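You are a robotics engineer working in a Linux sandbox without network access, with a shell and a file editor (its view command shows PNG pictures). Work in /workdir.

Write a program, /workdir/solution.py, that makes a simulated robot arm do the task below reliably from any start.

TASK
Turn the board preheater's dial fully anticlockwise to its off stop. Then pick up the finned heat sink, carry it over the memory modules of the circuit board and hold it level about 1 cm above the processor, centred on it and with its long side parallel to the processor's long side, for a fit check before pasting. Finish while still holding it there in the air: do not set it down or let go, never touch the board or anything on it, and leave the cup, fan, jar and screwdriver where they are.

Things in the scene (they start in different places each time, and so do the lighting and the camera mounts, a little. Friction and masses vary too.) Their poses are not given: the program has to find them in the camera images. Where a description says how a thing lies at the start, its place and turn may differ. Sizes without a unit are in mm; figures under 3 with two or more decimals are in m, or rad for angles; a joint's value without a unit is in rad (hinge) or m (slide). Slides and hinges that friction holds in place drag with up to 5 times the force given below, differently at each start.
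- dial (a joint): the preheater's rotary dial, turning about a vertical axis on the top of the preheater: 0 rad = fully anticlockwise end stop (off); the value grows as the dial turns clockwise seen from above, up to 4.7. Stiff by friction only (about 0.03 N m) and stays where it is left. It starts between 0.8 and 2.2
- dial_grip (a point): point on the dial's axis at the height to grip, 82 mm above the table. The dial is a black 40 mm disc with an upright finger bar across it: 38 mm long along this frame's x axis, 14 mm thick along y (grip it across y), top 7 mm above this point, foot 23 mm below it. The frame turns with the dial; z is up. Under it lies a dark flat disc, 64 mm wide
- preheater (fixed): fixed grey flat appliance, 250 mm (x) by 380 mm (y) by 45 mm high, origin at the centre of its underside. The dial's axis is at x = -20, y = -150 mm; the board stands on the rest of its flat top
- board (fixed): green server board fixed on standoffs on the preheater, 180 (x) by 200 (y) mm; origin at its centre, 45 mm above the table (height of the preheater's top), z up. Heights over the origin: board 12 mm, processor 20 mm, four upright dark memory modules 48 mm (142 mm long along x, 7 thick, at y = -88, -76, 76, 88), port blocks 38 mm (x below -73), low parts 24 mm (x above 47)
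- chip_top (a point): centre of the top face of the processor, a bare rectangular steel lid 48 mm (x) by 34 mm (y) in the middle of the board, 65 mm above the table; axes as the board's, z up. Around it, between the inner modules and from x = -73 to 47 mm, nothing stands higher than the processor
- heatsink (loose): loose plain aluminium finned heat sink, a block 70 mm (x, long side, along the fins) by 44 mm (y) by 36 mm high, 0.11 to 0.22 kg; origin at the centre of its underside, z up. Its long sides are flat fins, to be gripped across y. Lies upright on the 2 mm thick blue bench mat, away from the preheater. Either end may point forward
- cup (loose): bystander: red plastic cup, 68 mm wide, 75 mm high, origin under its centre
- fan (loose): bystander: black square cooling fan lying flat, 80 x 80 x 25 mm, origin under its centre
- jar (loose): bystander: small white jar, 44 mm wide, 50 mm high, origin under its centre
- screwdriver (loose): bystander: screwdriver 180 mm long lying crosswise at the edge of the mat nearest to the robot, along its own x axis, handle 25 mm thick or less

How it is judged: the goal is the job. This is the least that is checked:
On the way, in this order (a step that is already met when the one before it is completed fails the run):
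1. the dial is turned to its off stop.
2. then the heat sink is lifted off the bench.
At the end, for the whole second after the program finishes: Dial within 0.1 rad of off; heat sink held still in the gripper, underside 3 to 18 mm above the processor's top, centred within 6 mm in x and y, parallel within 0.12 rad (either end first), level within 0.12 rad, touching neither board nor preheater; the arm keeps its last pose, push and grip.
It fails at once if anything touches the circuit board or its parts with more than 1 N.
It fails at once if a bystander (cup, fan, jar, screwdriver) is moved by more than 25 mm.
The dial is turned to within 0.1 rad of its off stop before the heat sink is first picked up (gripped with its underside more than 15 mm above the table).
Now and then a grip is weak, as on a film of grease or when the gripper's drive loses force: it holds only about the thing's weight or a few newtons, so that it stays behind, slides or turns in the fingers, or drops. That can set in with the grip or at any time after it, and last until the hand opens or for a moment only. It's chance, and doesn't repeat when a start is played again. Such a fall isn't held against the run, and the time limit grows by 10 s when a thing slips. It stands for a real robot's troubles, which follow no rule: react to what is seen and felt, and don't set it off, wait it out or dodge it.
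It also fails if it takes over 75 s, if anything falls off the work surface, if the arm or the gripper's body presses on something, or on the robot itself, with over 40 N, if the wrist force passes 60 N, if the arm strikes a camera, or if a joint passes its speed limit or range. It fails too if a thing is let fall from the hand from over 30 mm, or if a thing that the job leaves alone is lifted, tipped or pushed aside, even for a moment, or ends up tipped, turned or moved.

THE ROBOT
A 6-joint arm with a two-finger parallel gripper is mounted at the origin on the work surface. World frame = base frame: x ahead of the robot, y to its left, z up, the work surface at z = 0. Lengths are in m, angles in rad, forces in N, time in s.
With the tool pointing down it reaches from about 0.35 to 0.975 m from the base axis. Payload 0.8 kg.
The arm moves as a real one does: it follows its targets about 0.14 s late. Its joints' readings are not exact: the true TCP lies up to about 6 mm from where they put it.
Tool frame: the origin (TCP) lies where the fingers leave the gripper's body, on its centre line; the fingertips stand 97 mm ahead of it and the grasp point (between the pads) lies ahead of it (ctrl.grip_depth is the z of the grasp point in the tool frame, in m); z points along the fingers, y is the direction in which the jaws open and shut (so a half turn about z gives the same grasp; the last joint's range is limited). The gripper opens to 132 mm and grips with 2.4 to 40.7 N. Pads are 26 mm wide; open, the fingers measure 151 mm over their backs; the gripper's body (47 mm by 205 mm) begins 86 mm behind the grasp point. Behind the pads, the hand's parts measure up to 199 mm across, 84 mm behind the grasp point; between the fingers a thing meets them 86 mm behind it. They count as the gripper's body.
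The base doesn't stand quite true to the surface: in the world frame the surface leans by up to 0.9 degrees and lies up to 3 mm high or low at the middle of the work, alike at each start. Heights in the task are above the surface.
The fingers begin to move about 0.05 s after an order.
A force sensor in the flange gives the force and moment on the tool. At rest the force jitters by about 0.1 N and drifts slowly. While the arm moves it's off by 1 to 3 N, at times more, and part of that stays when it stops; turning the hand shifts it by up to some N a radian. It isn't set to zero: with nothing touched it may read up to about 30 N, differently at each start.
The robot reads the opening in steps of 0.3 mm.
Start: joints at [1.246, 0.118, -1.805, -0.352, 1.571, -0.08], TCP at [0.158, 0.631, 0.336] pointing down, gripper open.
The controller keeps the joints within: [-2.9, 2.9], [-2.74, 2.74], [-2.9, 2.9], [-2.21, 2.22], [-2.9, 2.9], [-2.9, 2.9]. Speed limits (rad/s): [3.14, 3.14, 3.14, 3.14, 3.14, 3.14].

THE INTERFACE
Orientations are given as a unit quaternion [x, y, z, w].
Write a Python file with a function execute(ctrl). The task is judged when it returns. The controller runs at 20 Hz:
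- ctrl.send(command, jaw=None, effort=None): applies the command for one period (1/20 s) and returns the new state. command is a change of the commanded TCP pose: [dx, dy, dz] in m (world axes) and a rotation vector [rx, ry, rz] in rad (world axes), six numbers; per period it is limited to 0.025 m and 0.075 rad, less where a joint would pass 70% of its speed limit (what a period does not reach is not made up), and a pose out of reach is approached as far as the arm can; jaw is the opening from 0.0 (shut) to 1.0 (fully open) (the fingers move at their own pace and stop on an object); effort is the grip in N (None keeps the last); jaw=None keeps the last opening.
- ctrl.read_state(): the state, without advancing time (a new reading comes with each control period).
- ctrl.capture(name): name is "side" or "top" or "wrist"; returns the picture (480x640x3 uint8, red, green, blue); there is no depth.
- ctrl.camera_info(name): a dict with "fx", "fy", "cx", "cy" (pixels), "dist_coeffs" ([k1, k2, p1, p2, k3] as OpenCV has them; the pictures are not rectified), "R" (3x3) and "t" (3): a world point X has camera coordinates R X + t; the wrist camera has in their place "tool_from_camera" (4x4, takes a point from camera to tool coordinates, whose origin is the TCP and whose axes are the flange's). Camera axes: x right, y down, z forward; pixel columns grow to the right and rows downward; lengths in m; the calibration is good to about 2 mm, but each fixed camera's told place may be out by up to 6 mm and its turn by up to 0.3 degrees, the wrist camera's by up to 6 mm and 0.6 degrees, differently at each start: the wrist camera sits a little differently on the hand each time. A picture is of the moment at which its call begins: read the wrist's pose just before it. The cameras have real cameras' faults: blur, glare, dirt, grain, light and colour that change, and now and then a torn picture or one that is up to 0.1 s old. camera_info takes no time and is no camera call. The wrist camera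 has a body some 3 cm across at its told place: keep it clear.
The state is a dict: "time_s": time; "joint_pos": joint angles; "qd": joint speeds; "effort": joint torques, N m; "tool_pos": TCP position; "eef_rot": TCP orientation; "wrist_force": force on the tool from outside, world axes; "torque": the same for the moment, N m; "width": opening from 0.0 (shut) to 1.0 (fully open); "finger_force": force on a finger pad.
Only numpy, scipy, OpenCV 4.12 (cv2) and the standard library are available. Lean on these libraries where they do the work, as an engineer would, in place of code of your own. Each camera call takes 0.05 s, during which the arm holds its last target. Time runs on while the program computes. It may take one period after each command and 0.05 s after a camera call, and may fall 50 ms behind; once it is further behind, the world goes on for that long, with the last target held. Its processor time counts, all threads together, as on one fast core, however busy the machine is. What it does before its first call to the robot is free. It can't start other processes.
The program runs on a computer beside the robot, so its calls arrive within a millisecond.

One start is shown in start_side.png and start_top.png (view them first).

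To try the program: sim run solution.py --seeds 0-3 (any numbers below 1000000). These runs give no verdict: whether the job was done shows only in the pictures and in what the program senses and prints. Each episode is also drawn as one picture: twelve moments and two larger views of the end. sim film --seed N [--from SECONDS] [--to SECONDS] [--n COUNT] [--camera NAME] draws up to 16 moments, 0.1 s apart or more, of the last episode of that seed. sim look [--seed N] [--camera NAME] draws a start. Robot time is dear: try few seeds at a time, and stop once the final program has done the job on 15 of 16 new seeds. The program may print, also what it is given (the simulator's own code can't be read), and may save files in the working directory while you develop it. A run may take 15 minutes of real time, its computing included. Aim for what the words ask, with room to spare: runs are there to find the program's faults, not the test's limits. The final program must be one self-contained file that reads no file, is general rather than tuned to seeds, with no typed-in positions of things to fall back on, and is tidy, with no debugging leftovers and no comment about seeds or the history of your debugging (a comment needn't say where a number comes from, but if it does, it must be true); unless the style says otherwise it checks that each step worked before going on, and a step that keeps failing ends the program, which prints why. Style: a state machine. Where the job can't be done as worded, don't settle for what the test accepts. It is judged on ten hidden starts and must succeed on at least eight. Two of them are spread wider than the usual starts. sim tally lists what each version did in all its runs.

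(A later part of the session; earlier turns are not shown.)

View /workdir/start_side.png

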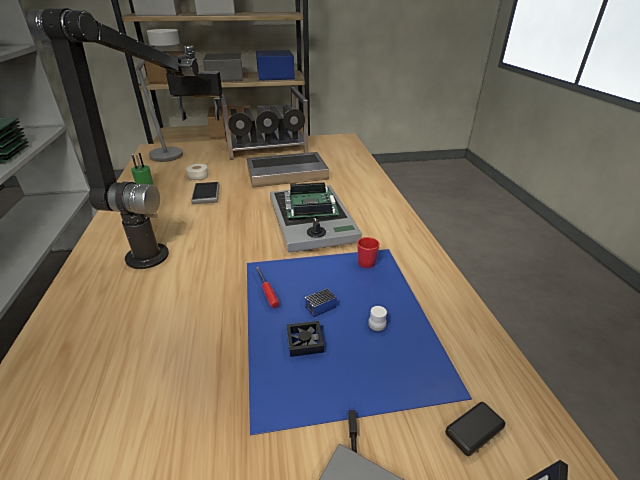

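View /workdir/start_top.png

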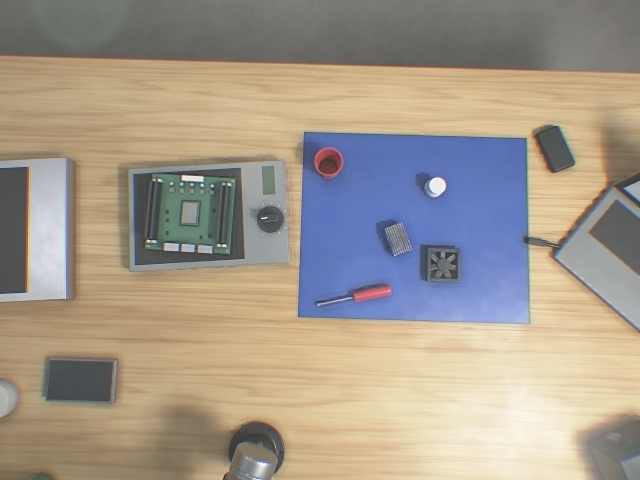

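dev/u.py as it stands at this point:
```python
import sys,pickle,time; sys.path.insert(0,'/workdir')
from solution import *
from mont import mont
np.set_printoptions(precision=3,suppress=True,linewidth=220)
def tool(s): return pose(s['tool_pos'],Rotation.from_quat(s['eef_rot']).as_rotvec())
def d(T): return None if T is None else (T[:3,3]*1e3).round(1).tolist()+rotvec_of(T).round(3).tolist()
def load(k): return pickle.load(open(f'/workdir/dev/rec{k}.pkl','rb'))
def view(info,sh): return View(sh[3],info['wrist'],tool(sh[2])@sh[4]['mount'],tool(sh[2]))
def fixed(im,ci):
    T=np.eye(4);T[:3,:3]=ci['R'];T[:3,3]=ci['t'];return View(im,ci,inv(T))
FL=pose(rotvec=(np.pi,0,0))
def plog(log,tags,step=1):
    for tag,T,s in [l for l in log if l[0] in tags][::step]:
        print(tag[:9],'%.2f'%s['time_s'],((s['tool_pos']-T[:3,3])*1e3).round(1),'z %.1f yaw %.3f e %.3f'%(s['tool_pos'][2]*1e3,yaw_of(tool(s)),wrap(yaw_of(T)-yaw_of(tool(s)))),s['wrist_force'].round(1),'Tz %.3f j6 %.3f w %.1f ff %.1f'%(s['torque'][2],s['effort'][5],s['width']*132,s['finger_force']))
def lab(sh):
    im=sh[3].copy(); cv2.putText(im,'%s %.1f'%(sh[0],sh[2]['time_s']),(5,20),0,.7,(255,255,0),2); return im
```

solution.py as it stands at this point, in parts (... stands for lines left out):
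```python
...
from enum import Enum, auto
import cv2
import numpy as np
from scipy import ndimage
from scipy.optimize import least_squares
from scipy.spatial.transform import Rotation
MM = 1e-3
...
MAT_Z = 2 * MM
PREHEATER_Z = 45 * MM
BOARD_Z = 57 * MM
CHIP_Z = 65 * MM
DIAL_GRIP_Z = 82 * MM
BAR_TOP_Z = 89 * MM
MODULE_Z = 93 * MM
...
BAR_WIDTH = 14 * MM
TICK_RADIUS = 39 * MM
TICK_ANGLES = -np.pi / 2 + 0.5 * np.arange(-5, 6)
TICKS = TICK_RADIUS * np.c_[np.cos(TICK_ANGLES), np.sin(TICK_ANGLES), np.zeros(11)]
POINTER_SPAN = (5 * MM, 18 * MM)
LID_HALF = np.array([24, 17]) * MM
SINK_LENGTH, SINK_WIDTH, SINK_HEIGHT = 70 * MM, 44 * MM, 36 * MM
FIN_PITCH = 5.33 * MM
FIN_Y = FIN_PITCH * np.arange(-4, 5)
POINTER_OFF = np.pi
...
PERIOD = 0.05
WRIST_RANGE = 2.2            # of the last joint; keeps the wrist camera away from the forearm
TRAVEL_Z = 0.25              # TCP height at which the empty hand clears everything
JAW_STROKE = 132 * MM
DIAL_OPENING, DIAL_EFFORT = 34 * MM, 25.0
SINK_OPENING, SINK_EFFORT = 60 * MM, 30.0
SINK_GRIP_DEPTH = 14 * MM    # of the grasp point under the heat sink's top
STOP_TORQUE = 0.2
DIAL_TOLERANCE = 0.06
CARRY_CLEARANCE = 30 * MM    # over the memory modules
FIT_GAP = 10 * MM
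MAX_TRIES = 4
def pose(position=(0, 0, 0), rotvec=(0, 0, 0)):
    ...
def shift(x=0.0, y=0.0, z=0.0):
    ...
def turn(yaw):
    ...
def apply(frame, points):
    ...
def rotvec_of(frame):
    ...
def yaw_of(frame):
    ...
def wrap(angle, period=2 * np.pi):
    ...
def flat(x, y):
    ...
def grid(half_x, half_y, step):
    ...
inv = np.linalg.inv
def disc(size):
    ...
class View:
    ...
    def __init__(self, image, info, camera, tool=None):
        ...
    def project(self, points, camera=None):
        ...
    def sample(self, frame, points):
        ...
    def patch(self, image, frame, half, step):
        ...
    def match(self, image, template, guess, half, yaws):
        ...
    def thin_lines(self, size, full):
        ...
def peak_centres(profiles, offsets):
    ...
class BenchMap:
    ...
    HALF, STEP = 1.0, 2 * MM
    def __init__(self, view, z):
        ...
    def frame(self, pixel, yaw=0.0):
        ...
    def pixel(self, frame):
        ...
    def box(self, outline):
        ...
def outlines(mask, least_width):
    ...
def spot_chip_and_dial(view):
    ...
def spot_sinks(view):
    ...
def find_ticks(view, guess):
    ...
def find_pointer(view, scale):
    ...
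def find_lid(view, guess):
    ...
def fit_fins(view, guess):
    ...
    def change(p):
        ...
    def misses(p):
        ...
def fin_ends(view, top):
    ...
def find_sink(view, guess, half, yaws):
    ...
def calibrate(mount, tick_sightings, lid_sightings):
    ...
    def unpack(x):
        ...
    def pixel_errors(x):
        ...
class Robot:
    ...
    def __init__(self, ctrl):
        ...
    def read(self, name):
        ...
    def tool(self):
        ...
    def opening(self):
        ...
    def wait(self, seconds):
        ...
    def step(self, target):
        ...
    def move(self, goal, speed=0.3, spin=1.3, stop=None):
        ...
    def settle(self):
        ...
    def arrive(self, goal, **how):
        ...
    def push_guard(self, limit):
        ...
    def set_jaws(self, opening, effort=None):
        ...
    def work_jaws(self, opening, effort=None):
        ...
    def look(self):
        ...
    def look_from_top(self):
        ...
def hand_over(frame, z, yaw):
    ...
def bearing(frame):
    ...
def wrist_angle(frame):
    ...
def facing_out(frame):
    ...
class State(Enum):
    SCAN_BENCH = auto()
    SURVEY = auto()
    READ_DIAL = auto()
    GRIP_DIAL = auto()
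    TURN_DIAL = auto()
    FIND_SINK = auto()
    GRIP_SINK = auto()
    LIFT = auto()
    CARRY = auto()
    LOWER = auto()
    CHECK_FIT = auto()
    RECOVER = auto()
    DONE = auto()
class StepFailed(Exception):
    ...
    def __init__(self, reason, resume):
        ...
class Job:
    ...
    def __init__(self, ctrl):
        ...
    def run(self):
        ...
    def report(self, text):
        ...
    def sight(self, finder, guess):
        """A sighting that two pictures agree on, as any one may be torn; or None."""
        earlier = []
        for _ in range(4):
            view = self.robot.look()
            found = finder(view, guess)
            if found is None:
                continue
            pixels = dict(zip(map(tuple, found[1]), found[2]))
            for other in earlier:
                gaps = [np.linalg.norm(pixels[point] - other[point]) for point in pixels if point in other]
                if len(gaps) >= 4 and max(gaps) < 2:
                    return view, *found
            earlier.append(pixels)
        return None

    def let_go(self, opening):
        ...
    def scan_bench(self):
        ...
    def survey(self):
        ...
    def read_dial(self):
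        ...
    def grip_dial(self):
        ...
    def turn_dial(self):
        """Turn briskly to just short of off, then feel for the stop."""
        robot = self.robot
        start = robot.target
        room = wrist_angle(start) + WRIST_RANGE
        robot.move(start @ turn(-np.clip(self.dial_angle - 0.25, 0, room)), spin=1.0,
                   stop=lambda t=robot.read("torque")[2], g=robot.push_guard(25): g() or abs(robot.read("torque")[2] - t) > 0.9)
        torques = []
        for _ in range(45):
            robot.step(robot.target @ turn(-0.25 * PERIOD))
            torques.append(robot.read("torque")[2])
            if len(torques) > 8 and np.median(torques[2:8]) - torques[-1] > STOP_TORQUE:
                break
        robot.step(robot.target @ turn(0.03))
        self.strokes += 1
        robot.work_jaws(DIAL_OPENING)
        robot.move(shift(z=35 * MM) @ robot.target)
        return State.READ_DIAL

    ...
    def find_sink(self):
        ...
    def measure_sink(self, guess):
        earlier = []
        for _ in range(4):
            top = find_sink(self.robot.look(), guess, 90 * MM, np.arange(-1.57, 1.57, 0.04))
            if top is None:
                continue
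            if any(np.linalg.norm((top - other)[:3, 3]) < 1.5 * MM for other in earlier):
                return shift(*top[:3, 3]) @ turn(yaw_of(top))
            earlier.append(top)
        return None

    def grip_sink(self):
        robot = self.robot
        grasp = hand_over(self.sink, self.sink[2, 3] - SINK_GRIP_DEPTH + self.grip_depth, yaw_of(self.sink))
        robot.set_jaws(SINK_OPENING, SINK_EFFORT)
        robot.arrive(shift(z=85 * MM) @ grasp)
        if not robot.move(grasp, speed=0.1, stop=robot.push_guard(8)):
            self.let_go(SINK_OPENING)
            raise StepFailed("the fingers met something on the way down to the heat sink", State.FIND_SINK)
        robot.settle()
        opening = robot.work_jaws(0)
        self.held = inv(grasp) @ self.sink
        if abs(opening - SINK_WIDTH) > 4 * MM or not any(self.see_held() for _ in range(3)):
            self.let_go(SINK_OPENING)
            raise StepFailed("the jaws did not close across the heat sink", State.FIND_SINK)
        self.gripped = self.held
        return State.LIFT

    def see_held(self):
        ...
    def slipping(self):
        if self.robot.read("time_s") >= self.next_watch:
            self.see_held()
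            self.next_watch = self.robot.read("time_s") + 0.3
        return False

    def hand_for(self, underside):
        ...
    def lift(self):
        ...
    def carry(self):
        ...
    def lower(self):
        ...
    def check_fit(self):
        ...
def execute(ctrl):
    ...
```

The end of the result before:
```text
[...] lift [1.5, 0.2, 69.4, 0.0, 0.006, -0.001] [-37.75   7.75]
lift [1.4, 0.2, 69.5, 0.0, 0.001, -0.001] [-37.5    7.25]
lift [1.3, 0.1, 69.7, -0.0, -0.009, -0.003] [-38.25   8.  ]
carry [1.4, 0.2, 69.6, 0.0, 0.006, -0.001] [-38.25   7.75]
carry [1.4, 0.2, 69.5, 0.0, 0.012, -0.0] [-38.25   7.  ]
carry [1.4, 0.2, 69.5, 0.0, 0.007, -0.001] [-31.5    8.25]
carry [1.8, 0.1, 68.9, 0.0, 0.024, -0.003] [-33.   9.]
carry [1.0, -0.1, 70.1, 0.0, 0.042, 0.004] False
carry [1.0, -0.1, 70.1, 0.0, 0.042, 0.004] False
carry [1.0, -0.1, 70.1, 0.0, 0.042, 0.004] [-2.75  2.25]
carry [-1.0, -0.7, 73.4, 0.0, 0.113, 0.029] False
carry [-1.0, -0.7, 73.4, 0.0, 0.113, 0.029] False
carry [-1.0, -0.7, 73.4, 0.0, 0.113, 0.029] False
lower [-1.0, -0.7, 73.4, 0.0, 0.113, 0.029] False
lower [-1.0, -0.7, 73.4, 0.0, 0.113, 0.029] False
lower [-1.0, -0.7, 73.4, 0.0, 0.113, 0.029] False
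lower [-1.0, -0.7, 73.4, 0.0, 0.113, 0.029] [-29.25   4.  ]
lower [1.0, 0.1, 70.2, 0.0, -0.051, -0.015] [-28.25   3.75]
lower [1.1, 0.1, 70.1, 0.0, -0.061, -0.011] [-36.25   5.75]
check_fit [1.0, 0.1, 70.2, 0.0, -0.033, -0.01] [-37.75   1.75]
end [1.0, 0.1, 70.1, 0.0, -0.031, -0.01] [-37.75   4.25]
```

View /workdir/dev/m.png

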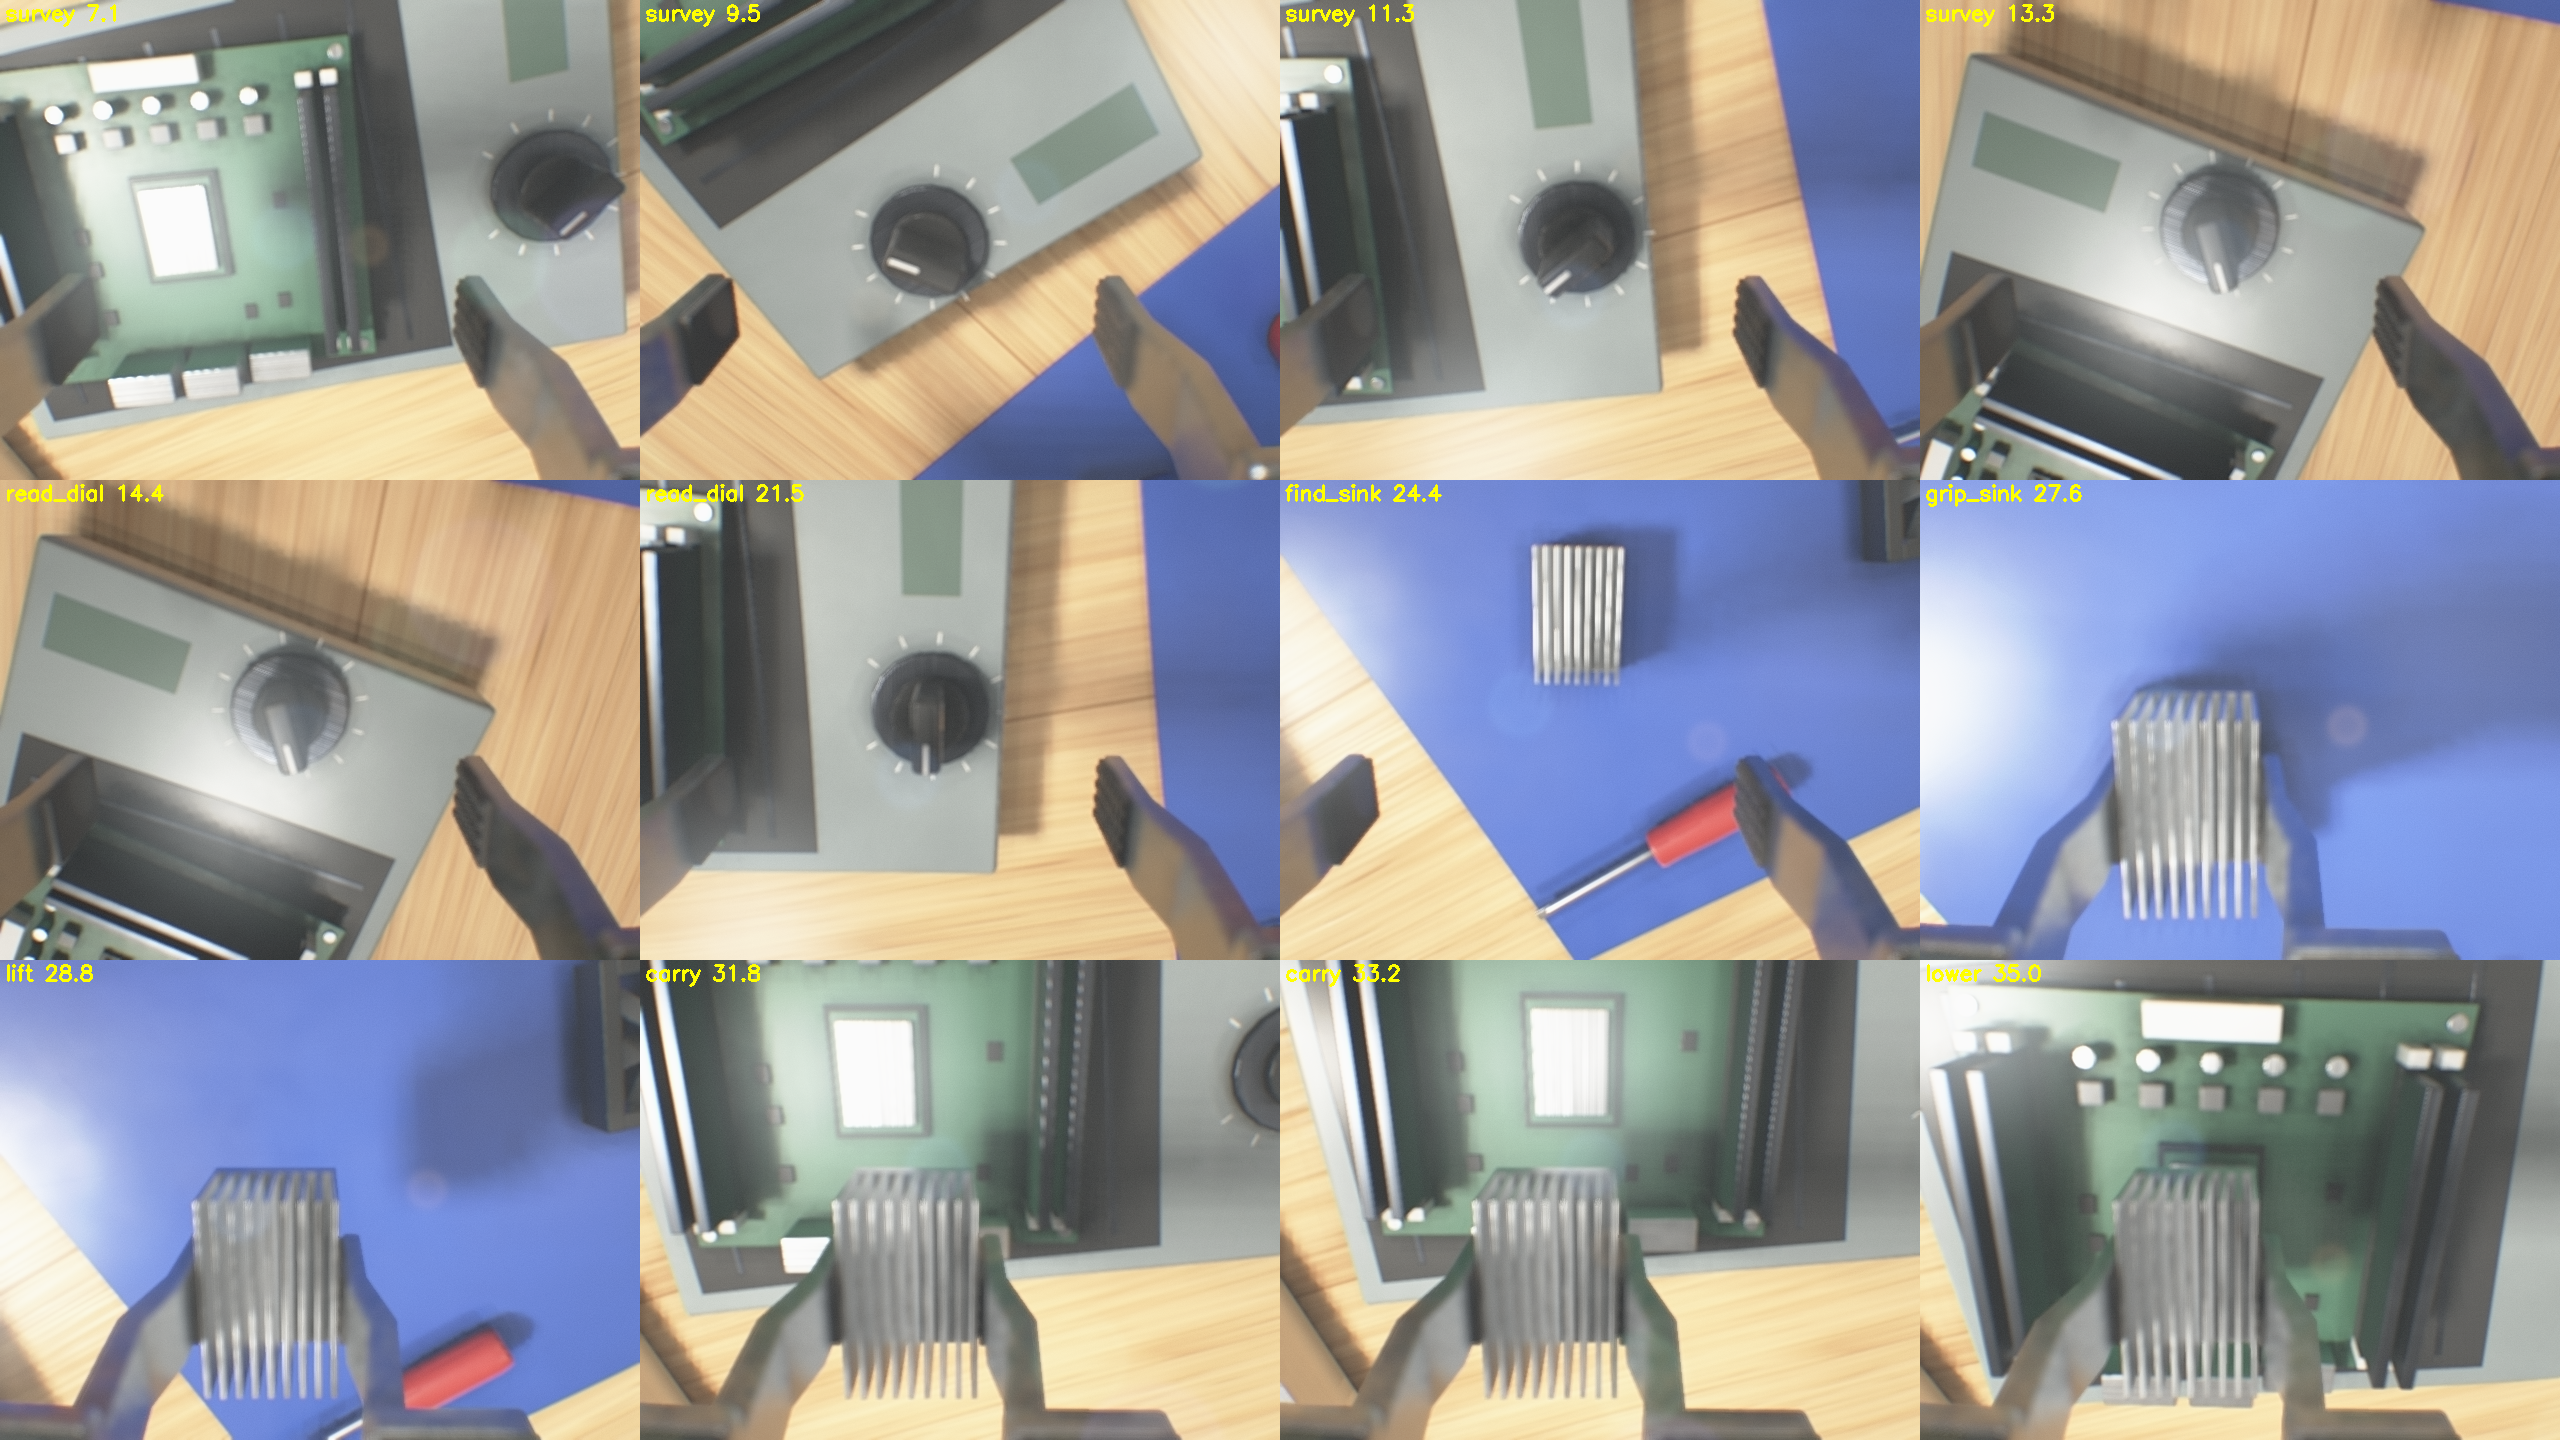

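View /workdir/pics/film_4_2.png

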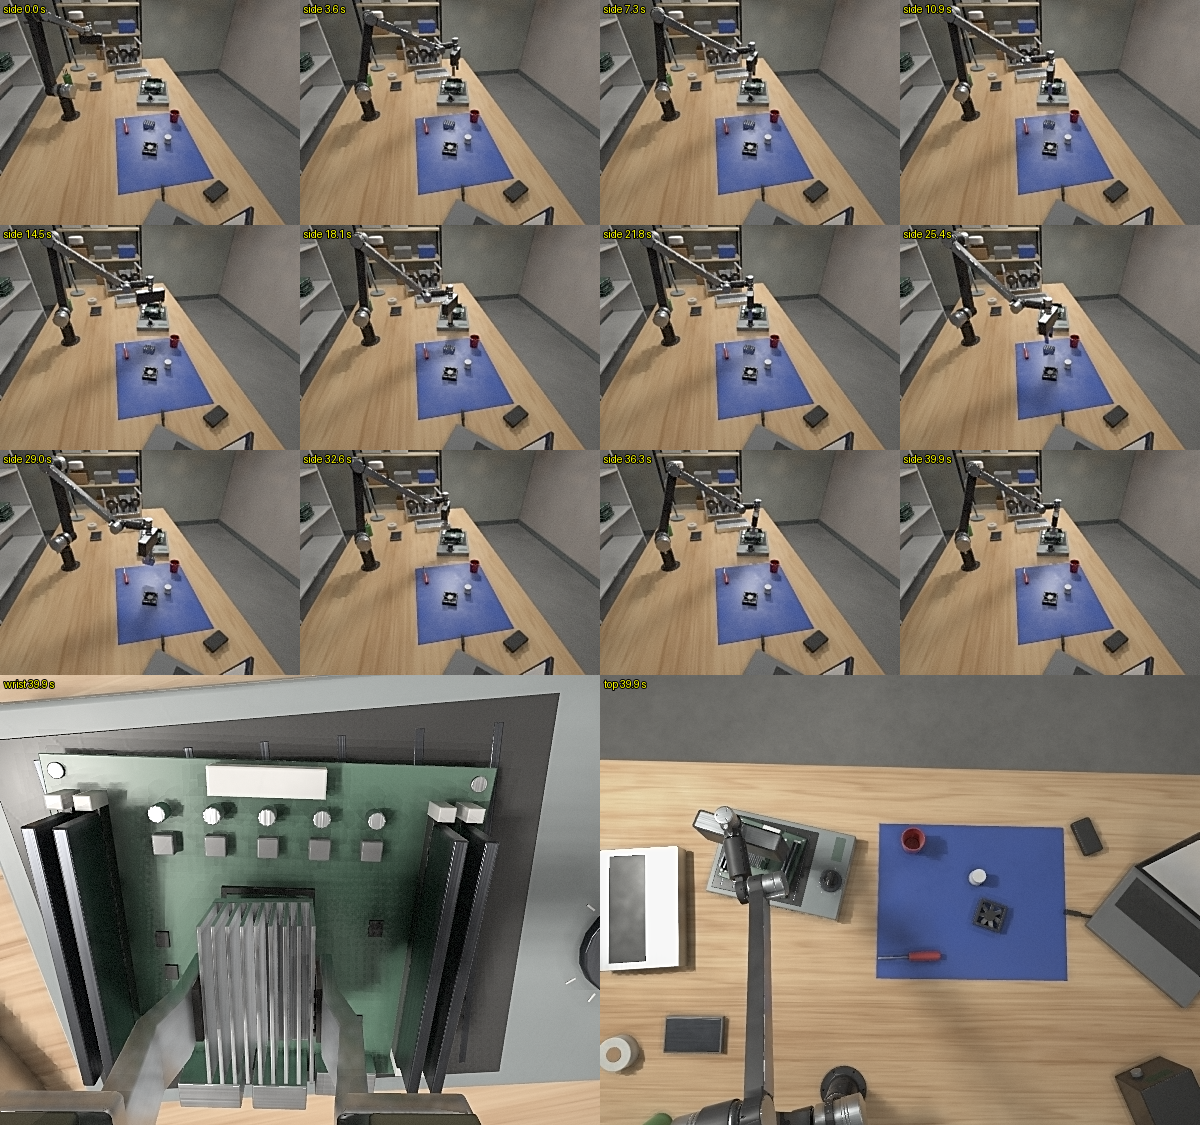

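```bash
cd /workdir; python3 - <<'E'
s=open('solution.py').read()
for a,b in [("            self.see_held()\n            self.next","            self.robot.look()\n            self.next"),("wait(3)\n        self.see_held()","wait(0.5)"),(" or not any(self.see_held() for _ in range(3))"," or not robot.look()"),("self.dial_angle - 0.25","self.dial_angle - 0.35"),("range(45)","range(60)")]:
    assert a in s,a; s=s.replace(a,b)
open('solution.py','w').write(s)
E
cat solution.py dev/tail.py > dev/run.py; for s in 4 6 7; do sim run dev/run.py --seeds $s; done
cat > dev/a5.py <<'E'
from u import *
out=[]
for k in range(4):
    info,shots,log=load(k); J=shots[-1][4]
    print(d(inv(info['wrist']['tool_from_camera'])@J['mount']),[d(J[k]) for k in('scale','chip','sink')])
    L=[l for l in log if l[0]=='turn_dial' and l[2]['width']<.2]; plog(L[:-8:10]+L[-8:],['turn_dial'])
    w=[s for s in shots if s[1]=='wrist' and s[4]['held'] is not None]
    if w: out+=[cv2.resize(w[int(i)][3][160:470,170:370],None,fx=1.25,fy=1.25) for i in np.linspace(0,len(w)-1,8)]
mont(out,8)
E
python3 dev/a5.py
```

View /workdir/dev/m.png

```text
seed 4: ran (44.97 s, 1.52 s of it while the program computed)
  peaks (forces smoothed over 0.04 s; joint_speed as a share of its limit): {'wrist_N': 1.51, 'joint_speed': 0.52}
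  printed:
    [ 12.9 s] SURVEY failed: the pictures disagree by 3.2 pixels
    [ 23.1 s] SURVEY failed: the pictures disagree by 3.2 pixels
    [ 33.3 s] SURVEY failed: the pictures disagree by 3.2 pixels
    [ 43.5 s] SURVEY failed: the pictures disagree by 3.2 pixels
    [ 43.5 s] giving up
    rec 1
seed 4 drawn, picture: /workdir/pics/film_5_4.png
1 run
seed 6: ran (38.41 s, 0.66 s of it while the program computed)
  peaks (forces smoothed over 0.04 s; joint_speed as a share of its limit): {'wrist_N': 7.95, 'joint_speed': 0.58}
  printed:
    [ 15.4 s] dial seen at 0.941 rad
    [ 23.0 s] dial seen at -0.055 rad
    chip change [-8.27889889e-05 -2.91844364e-04  0.00000000e+00]
    rec 2
seed 6 drawn, picture: /workdir/pics/film_6_6.png
1 run
seed 7: ran (36.77 s, 0.67 s of it while the program computed)
  peaks (forces smoothed over 0.04 s; joint_speed as a share of its limit): {'wrist_N': 9.92, 'joint_speed': 0.58}
  printed:
    [ 13.5 s] dial seen at 1.651 rad
    [ 22.0 s] dial seen at -0.040 rad
    chip change [-0.00014991 -0.00014153  0.        ]
    rec 3
seed 7 drawn, picture: /workdir/pics/film_7_7.png
1 run
[1.4, -2.2, -0.6, 0.004, -0.007, -0.005] [[582.8, 44.5, 48.4, 0.003, 0.006, -0.257], [647.9, 237.2, 68.7, 0.003, 0.006, -0.324], [523.6, -215.6, 35.9, 0.0, 0.0, -0.556]]
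turn_dial 17.17 [0.2 0.2 0.3] z 171.5 yaw -1.172 e -0.004 [-3.2 -0.9 -5.6] Tz 0.032 j6 0.118 w 13.8 ff 25.0
turn_dial 17.67 [0.1 0.2 0.3] z 171.5 yaw -0.956 e 0.090 [-4.5 -1.5 -4.5] Tz -0.126 j6 -0.198 w 13.8 ff 25.0
turn_dial 18.17 [-0.1 -0.   0.3] z 171.4 yaw -0.556 e 0.046 [-4.5 -2.4 -2.5] Tz -0.126 j6 -0.157 w 13.8 ff 25.0
turn_dial 18.67 [-0.1 -0.2  0.3] z 171.5 yaw -0.417 e 0.023 [-4.9 -2.5 -2.3] Tz -0.131 j6 -0.205 w 13.8 ff 25.0
turn_dial 19.17 [-0.1 -0.2  0.3] z 171.4 yaw -0.290 e 0.021 [-7.  -2.4 -0.1] Tz -0.137 j6 -0.209 w 13.8 ff 25.0
turn_dial 19.32 [-0.1 -0.2  0.3] z 171.4 yaw -0.253 e 0.021 [-6.5 -2.5  0.2] Tz -0.134 j6 -0.185 w 13.8 ff 25.0
turn_dial 19.37 [-0.1 -0.2  0.3] z 171.4 yaw -0.240 e 0.021 [-6.7 -2.8 -0.2] Tz -0.135 j6 -0.187 w 13.8 ff 25.0
turn_dial 19.42 [-0.  -0.2  0.3] z 171.5 yaw -0.228 e 0.021 [-6.9 -2.8 -0.6] Tz -0.135 j6 -0.232 w 13.8 ff 25.0
turn_dial 19.47 [-0.1 -0.2  0.3] z 171.4 yaw -0.217 e 0.023 [-6.3 -2.6  0.1] Tz -0.174 j6 -0.241 w 13.8 ff 25.0
turn_dial 19.52 [-0.  -0.3  0.3] z 171.5 yaw -0.214 e 0.032 [-6.7 -2.4 -0. ] Tz -0.415 j6 -0.541 w 13.8 ff 25.0
turn_dial 19.57 [-0.  -0.6  0.3] z 171.4 yaw -0.210 e 0.041 [-7.4 -1.7 -0. ] Tz -0.587 j6 -0.670 w 13.8 ff 25.1
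turn_dial 19.62 [-0.  -0.7  0.3] z 171.5 yaw -0.210 e 0.011 [-8.  -1.6  0.4] Tz -0.620 j6 -0.680 w 13.8 ff 25.1
turn_dial 19.67 [ 0.2 -1.3 -0.2] z 170.9 yaw -0.195 e -0.004 [-1.2 -2.7 -5.8] Tz -0.186 j6 -0.059 w 18.3 ff 0.0
[-0.0, -0.0, -0.0, 0.0, -0.0, -0.0] [[514.8, 3.5, 45.0, 0.0, 0.0, -0.303], [575.3, 183.7, 65.0, 0.0, 0.0, -0.303], None]
[-1.2, 0.4, 0.2, -0.001, 0.003, -0.001] [[625.7, -18.3, 53.8, 0.006, 0.006, -0.113], [674.2, 178.2, 74.7, 0.006, 0.006, -0.113], [544.0, -149.4, 40.1, 0.0, 0.0, -0.597]]
turn_dial 18.27 [ 1.1 -2.2  0.4] z 177.0 yaw -1.071 e 0.016 [ 0.1 -1.5 -0.7] Tz 0.052 j6 0.022 w 13.8 ff 25.0
turn_dial 18.77 [ 1.4 -2.   0.5] z 177.1 yaw -0.826 e 0.092 [ 4.1 -1.3 -1.7] Tz -0.099 j6 -0.244 w 13.8 ff 25.0
turn_dial 19.27 [ 1.7 -1.7  0.5] z 177.1 yaw -0.486 e 0.035 [ 5.7 -0.6 -3.1] Tz -0.128 j6 -0.216 w 13.8 ff 25.0
turn_dial 19.77 [ 1.8 -1.5  0.5] z 177.1 yaw -0.360 e 0.034 [ 6.3 -0.  -2.9] Tz -0.139 j6 -0.241 w 13.8 ff 25.0
turn_dial 20.27 [ 1.8 -1.4  0.5] z 177.1 yaw -0.235 e 0.034 [ 5.9  0.7 -3.1] Tz -0.149 j6 -0.229 w 13.8 ff 25.0
turn_dial 20.77 [ 1.8 -1.3  0.5] z 177.1 yaw -0.110 e 0.034 [ 7.1  1.  -2.9] Tz -0.163 j6 -0.206 w 13.8 ff 25.0
turn_dial 20.82 [ 1.8 -1.2  0.5] z 177.1 yaw -0.098 e 0.034 [ 6.8  1.2 -2.7] Tz -0.153 j6 -0.215 w 13.8 ff 25.0
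turn_dial 20.88 [ 1.8 -1.2  0.5] z 177.1 yaw -0.085 e 0.034 [ 6.6  1.  -2.9] Tz -0.160 j6 -0.168 w 13.8 ff 25.0
turn_dial 20.93 [ 1.8 -1.2  0.5] z 177.1 yaw -0.073 e 0.034 [ 6.4  1.4 -3.4] Tz -0.150 j6 -0.232 w 13.8 ff 25.0
turn_dial 20.98 [ 1.8 -1.2  0.6] z 177.1 yaw -0.067 e 0.041 [ 6.7  1.8 -3.3] Tz -0.343 j6 -0.395 w 13.8 ff 25.0
turn_dial 21.02 [ 1.8 -1.3  0.5] z 177.1 yaw -0.062 e 0.049 [ 6.3  1.5 -3.3] Tz -0.507 j6 -0.632 w 13.8 ff 25.1
turn_dial 21.07 [ 1.8 -1.3  0.5] z 177.1 yaw -0.061 e 0.018 [ 6.9  1.2 -3.5] Tz -0.525 j6 -0.558 w 13.8 ff 25.1
turn_dial 21.12 [ 0.7 -2.1  0.1] z 176.7 yaw -0.047 e 0.004 [0.4 1.  1.8] Tz -0.076 j6 -0.000 w 18.3 ff 0.1
[2.0, 1.5, 0.5, 0.006, 0.001, 0.0] [[606.4, -20.8, 50.0, 0.005, 0.006, -0.185], [650.1, 180.1, 70.8, 0.005, 0.006, -0.064], [479.5, -246.6, 38.0, 0.0, 0.0, -0.484]]
turn_dial 16.24 [ 0.5 -2.4  0. ] z 172.8 yaw -1.828 e -0.008 [-10.   -5.8   6.5] Tz -0.039 j6 0.030 w 13.8 ff 25.0
turn_dial 16.74 [ 0.5 -2.3  0. ] z 172.8 yaw -1.710 e 0.056 [-7.5 -6.1  5.5] Tz -0.126 j6 -0.116 w 13.8 ff 25.0
turn_dial 17.24 [ 1.  -2.4  0.1] z 172.9 yaw -1.301 e 0.090 [-0.9 -7.1 -0.1] Tz -0.167 j6 -0.169 w 13.8 ff 25.0
turn_dial 17.74 [ 1.6 -2.1  0.1] z 172.9 yaw -0.830 e 0.077 [ 1.3 -7.5 -2. ] Tz -0.171 j6 -0.152 w 13.8 ff 25.0
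turn_dial 18.24 [ 1.8 -1.8  0.1] z 172.9 yaw -0.562 e 0.025 [ 2.4 -7.3 -2. ] Tz -0.156 j6 -0.188 w 13.8 ff 25.0
turn_dial 18.74 [ 1.8 -1.6  0.1] z 172.9 yaw -0.447 e 0.025 [ 4.5 -6.2 -2.9] Tz -0.160 j6 -0.187 w 13.8 ff 25.0
turn_dial 19.24 [ 1.9 -1.4  0.1] z 172.9 yaw -0.322 e 0.025 [ 5.8 -6.  -2.8] Tz -0.158 j6 -0.179 w 13.8 ff 25.0
turn_dial 19.74 [ 1.9 -1.3  0.2] z 173.0 yaw -0.197 e 0.024 [ 6.6 -5.6 -4. ] Tz -0.148 j6 -0.159 w 13.8 ff 25.0
turn_dial 19.79 [ 1.9 -1.2  0.2] z 172.9 yaw -0.185 e 0.024 [ 6.  -6.1 -3.6] Tz -0.150 j6 -0.137 w 13.8 ff 25.0
turn_dial 19.84 [ 1.9 -1.2  0.2] z 172.9 yaw -0.172 e 0.024 [ 6.4 -5.1 -3.8] Tz -0.150 j6 -0.143 w 13.8 ff 25.0
turn_dial 19.89 [ 1.9 -1.2  0.2] z 172.9 yaw -0.160 e 0.024 [ 6.8 -5.2 -3.4] Tz -0.151 j6 -0.191 w 13.8 ff 25.0
turn_dial 19.94 [ 1.9 -1.2  0.1] z 172.9 yaw -0.148 e 0.025 [ 5.9 -5.6 -3.7] Tz -0.156 j6 -0.129 w 13.8 ff 25.0
turn_dial 19.99 [ 1.9 -1.3  0.2] z 172.9 yaw -0.145 e 0.035 [ 5.8 -5.3 -3.2] Tz -0.420 j6 -0.410 w 13.8 ff 25.0
turn_dial 20.04 [ 1.9 -1.3  0.1] z 172.9 yaw -0.141 e 0.044 [ 6.2 -5.6 -3.4] Tz -0.616 j6 -0.677 w 13.8 ff 25.1
turn_dial 20.09 [ 1.9 -1.3  0.1] z 172.9 yaw -0.141 e 0.013 [ 6.2 -5.2 -3.1] Tz -0.644 j6 -0.594 w 13.8 ff 25.1
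turn_dial 20.14 [ 1.4 -2.2  0.3] z 173.1 yaw -0.128 e -0.000 [ 0.2 -3.4  1.9] Tz -0.261 j6 -0.103 w 18.3 ff 0.6
```

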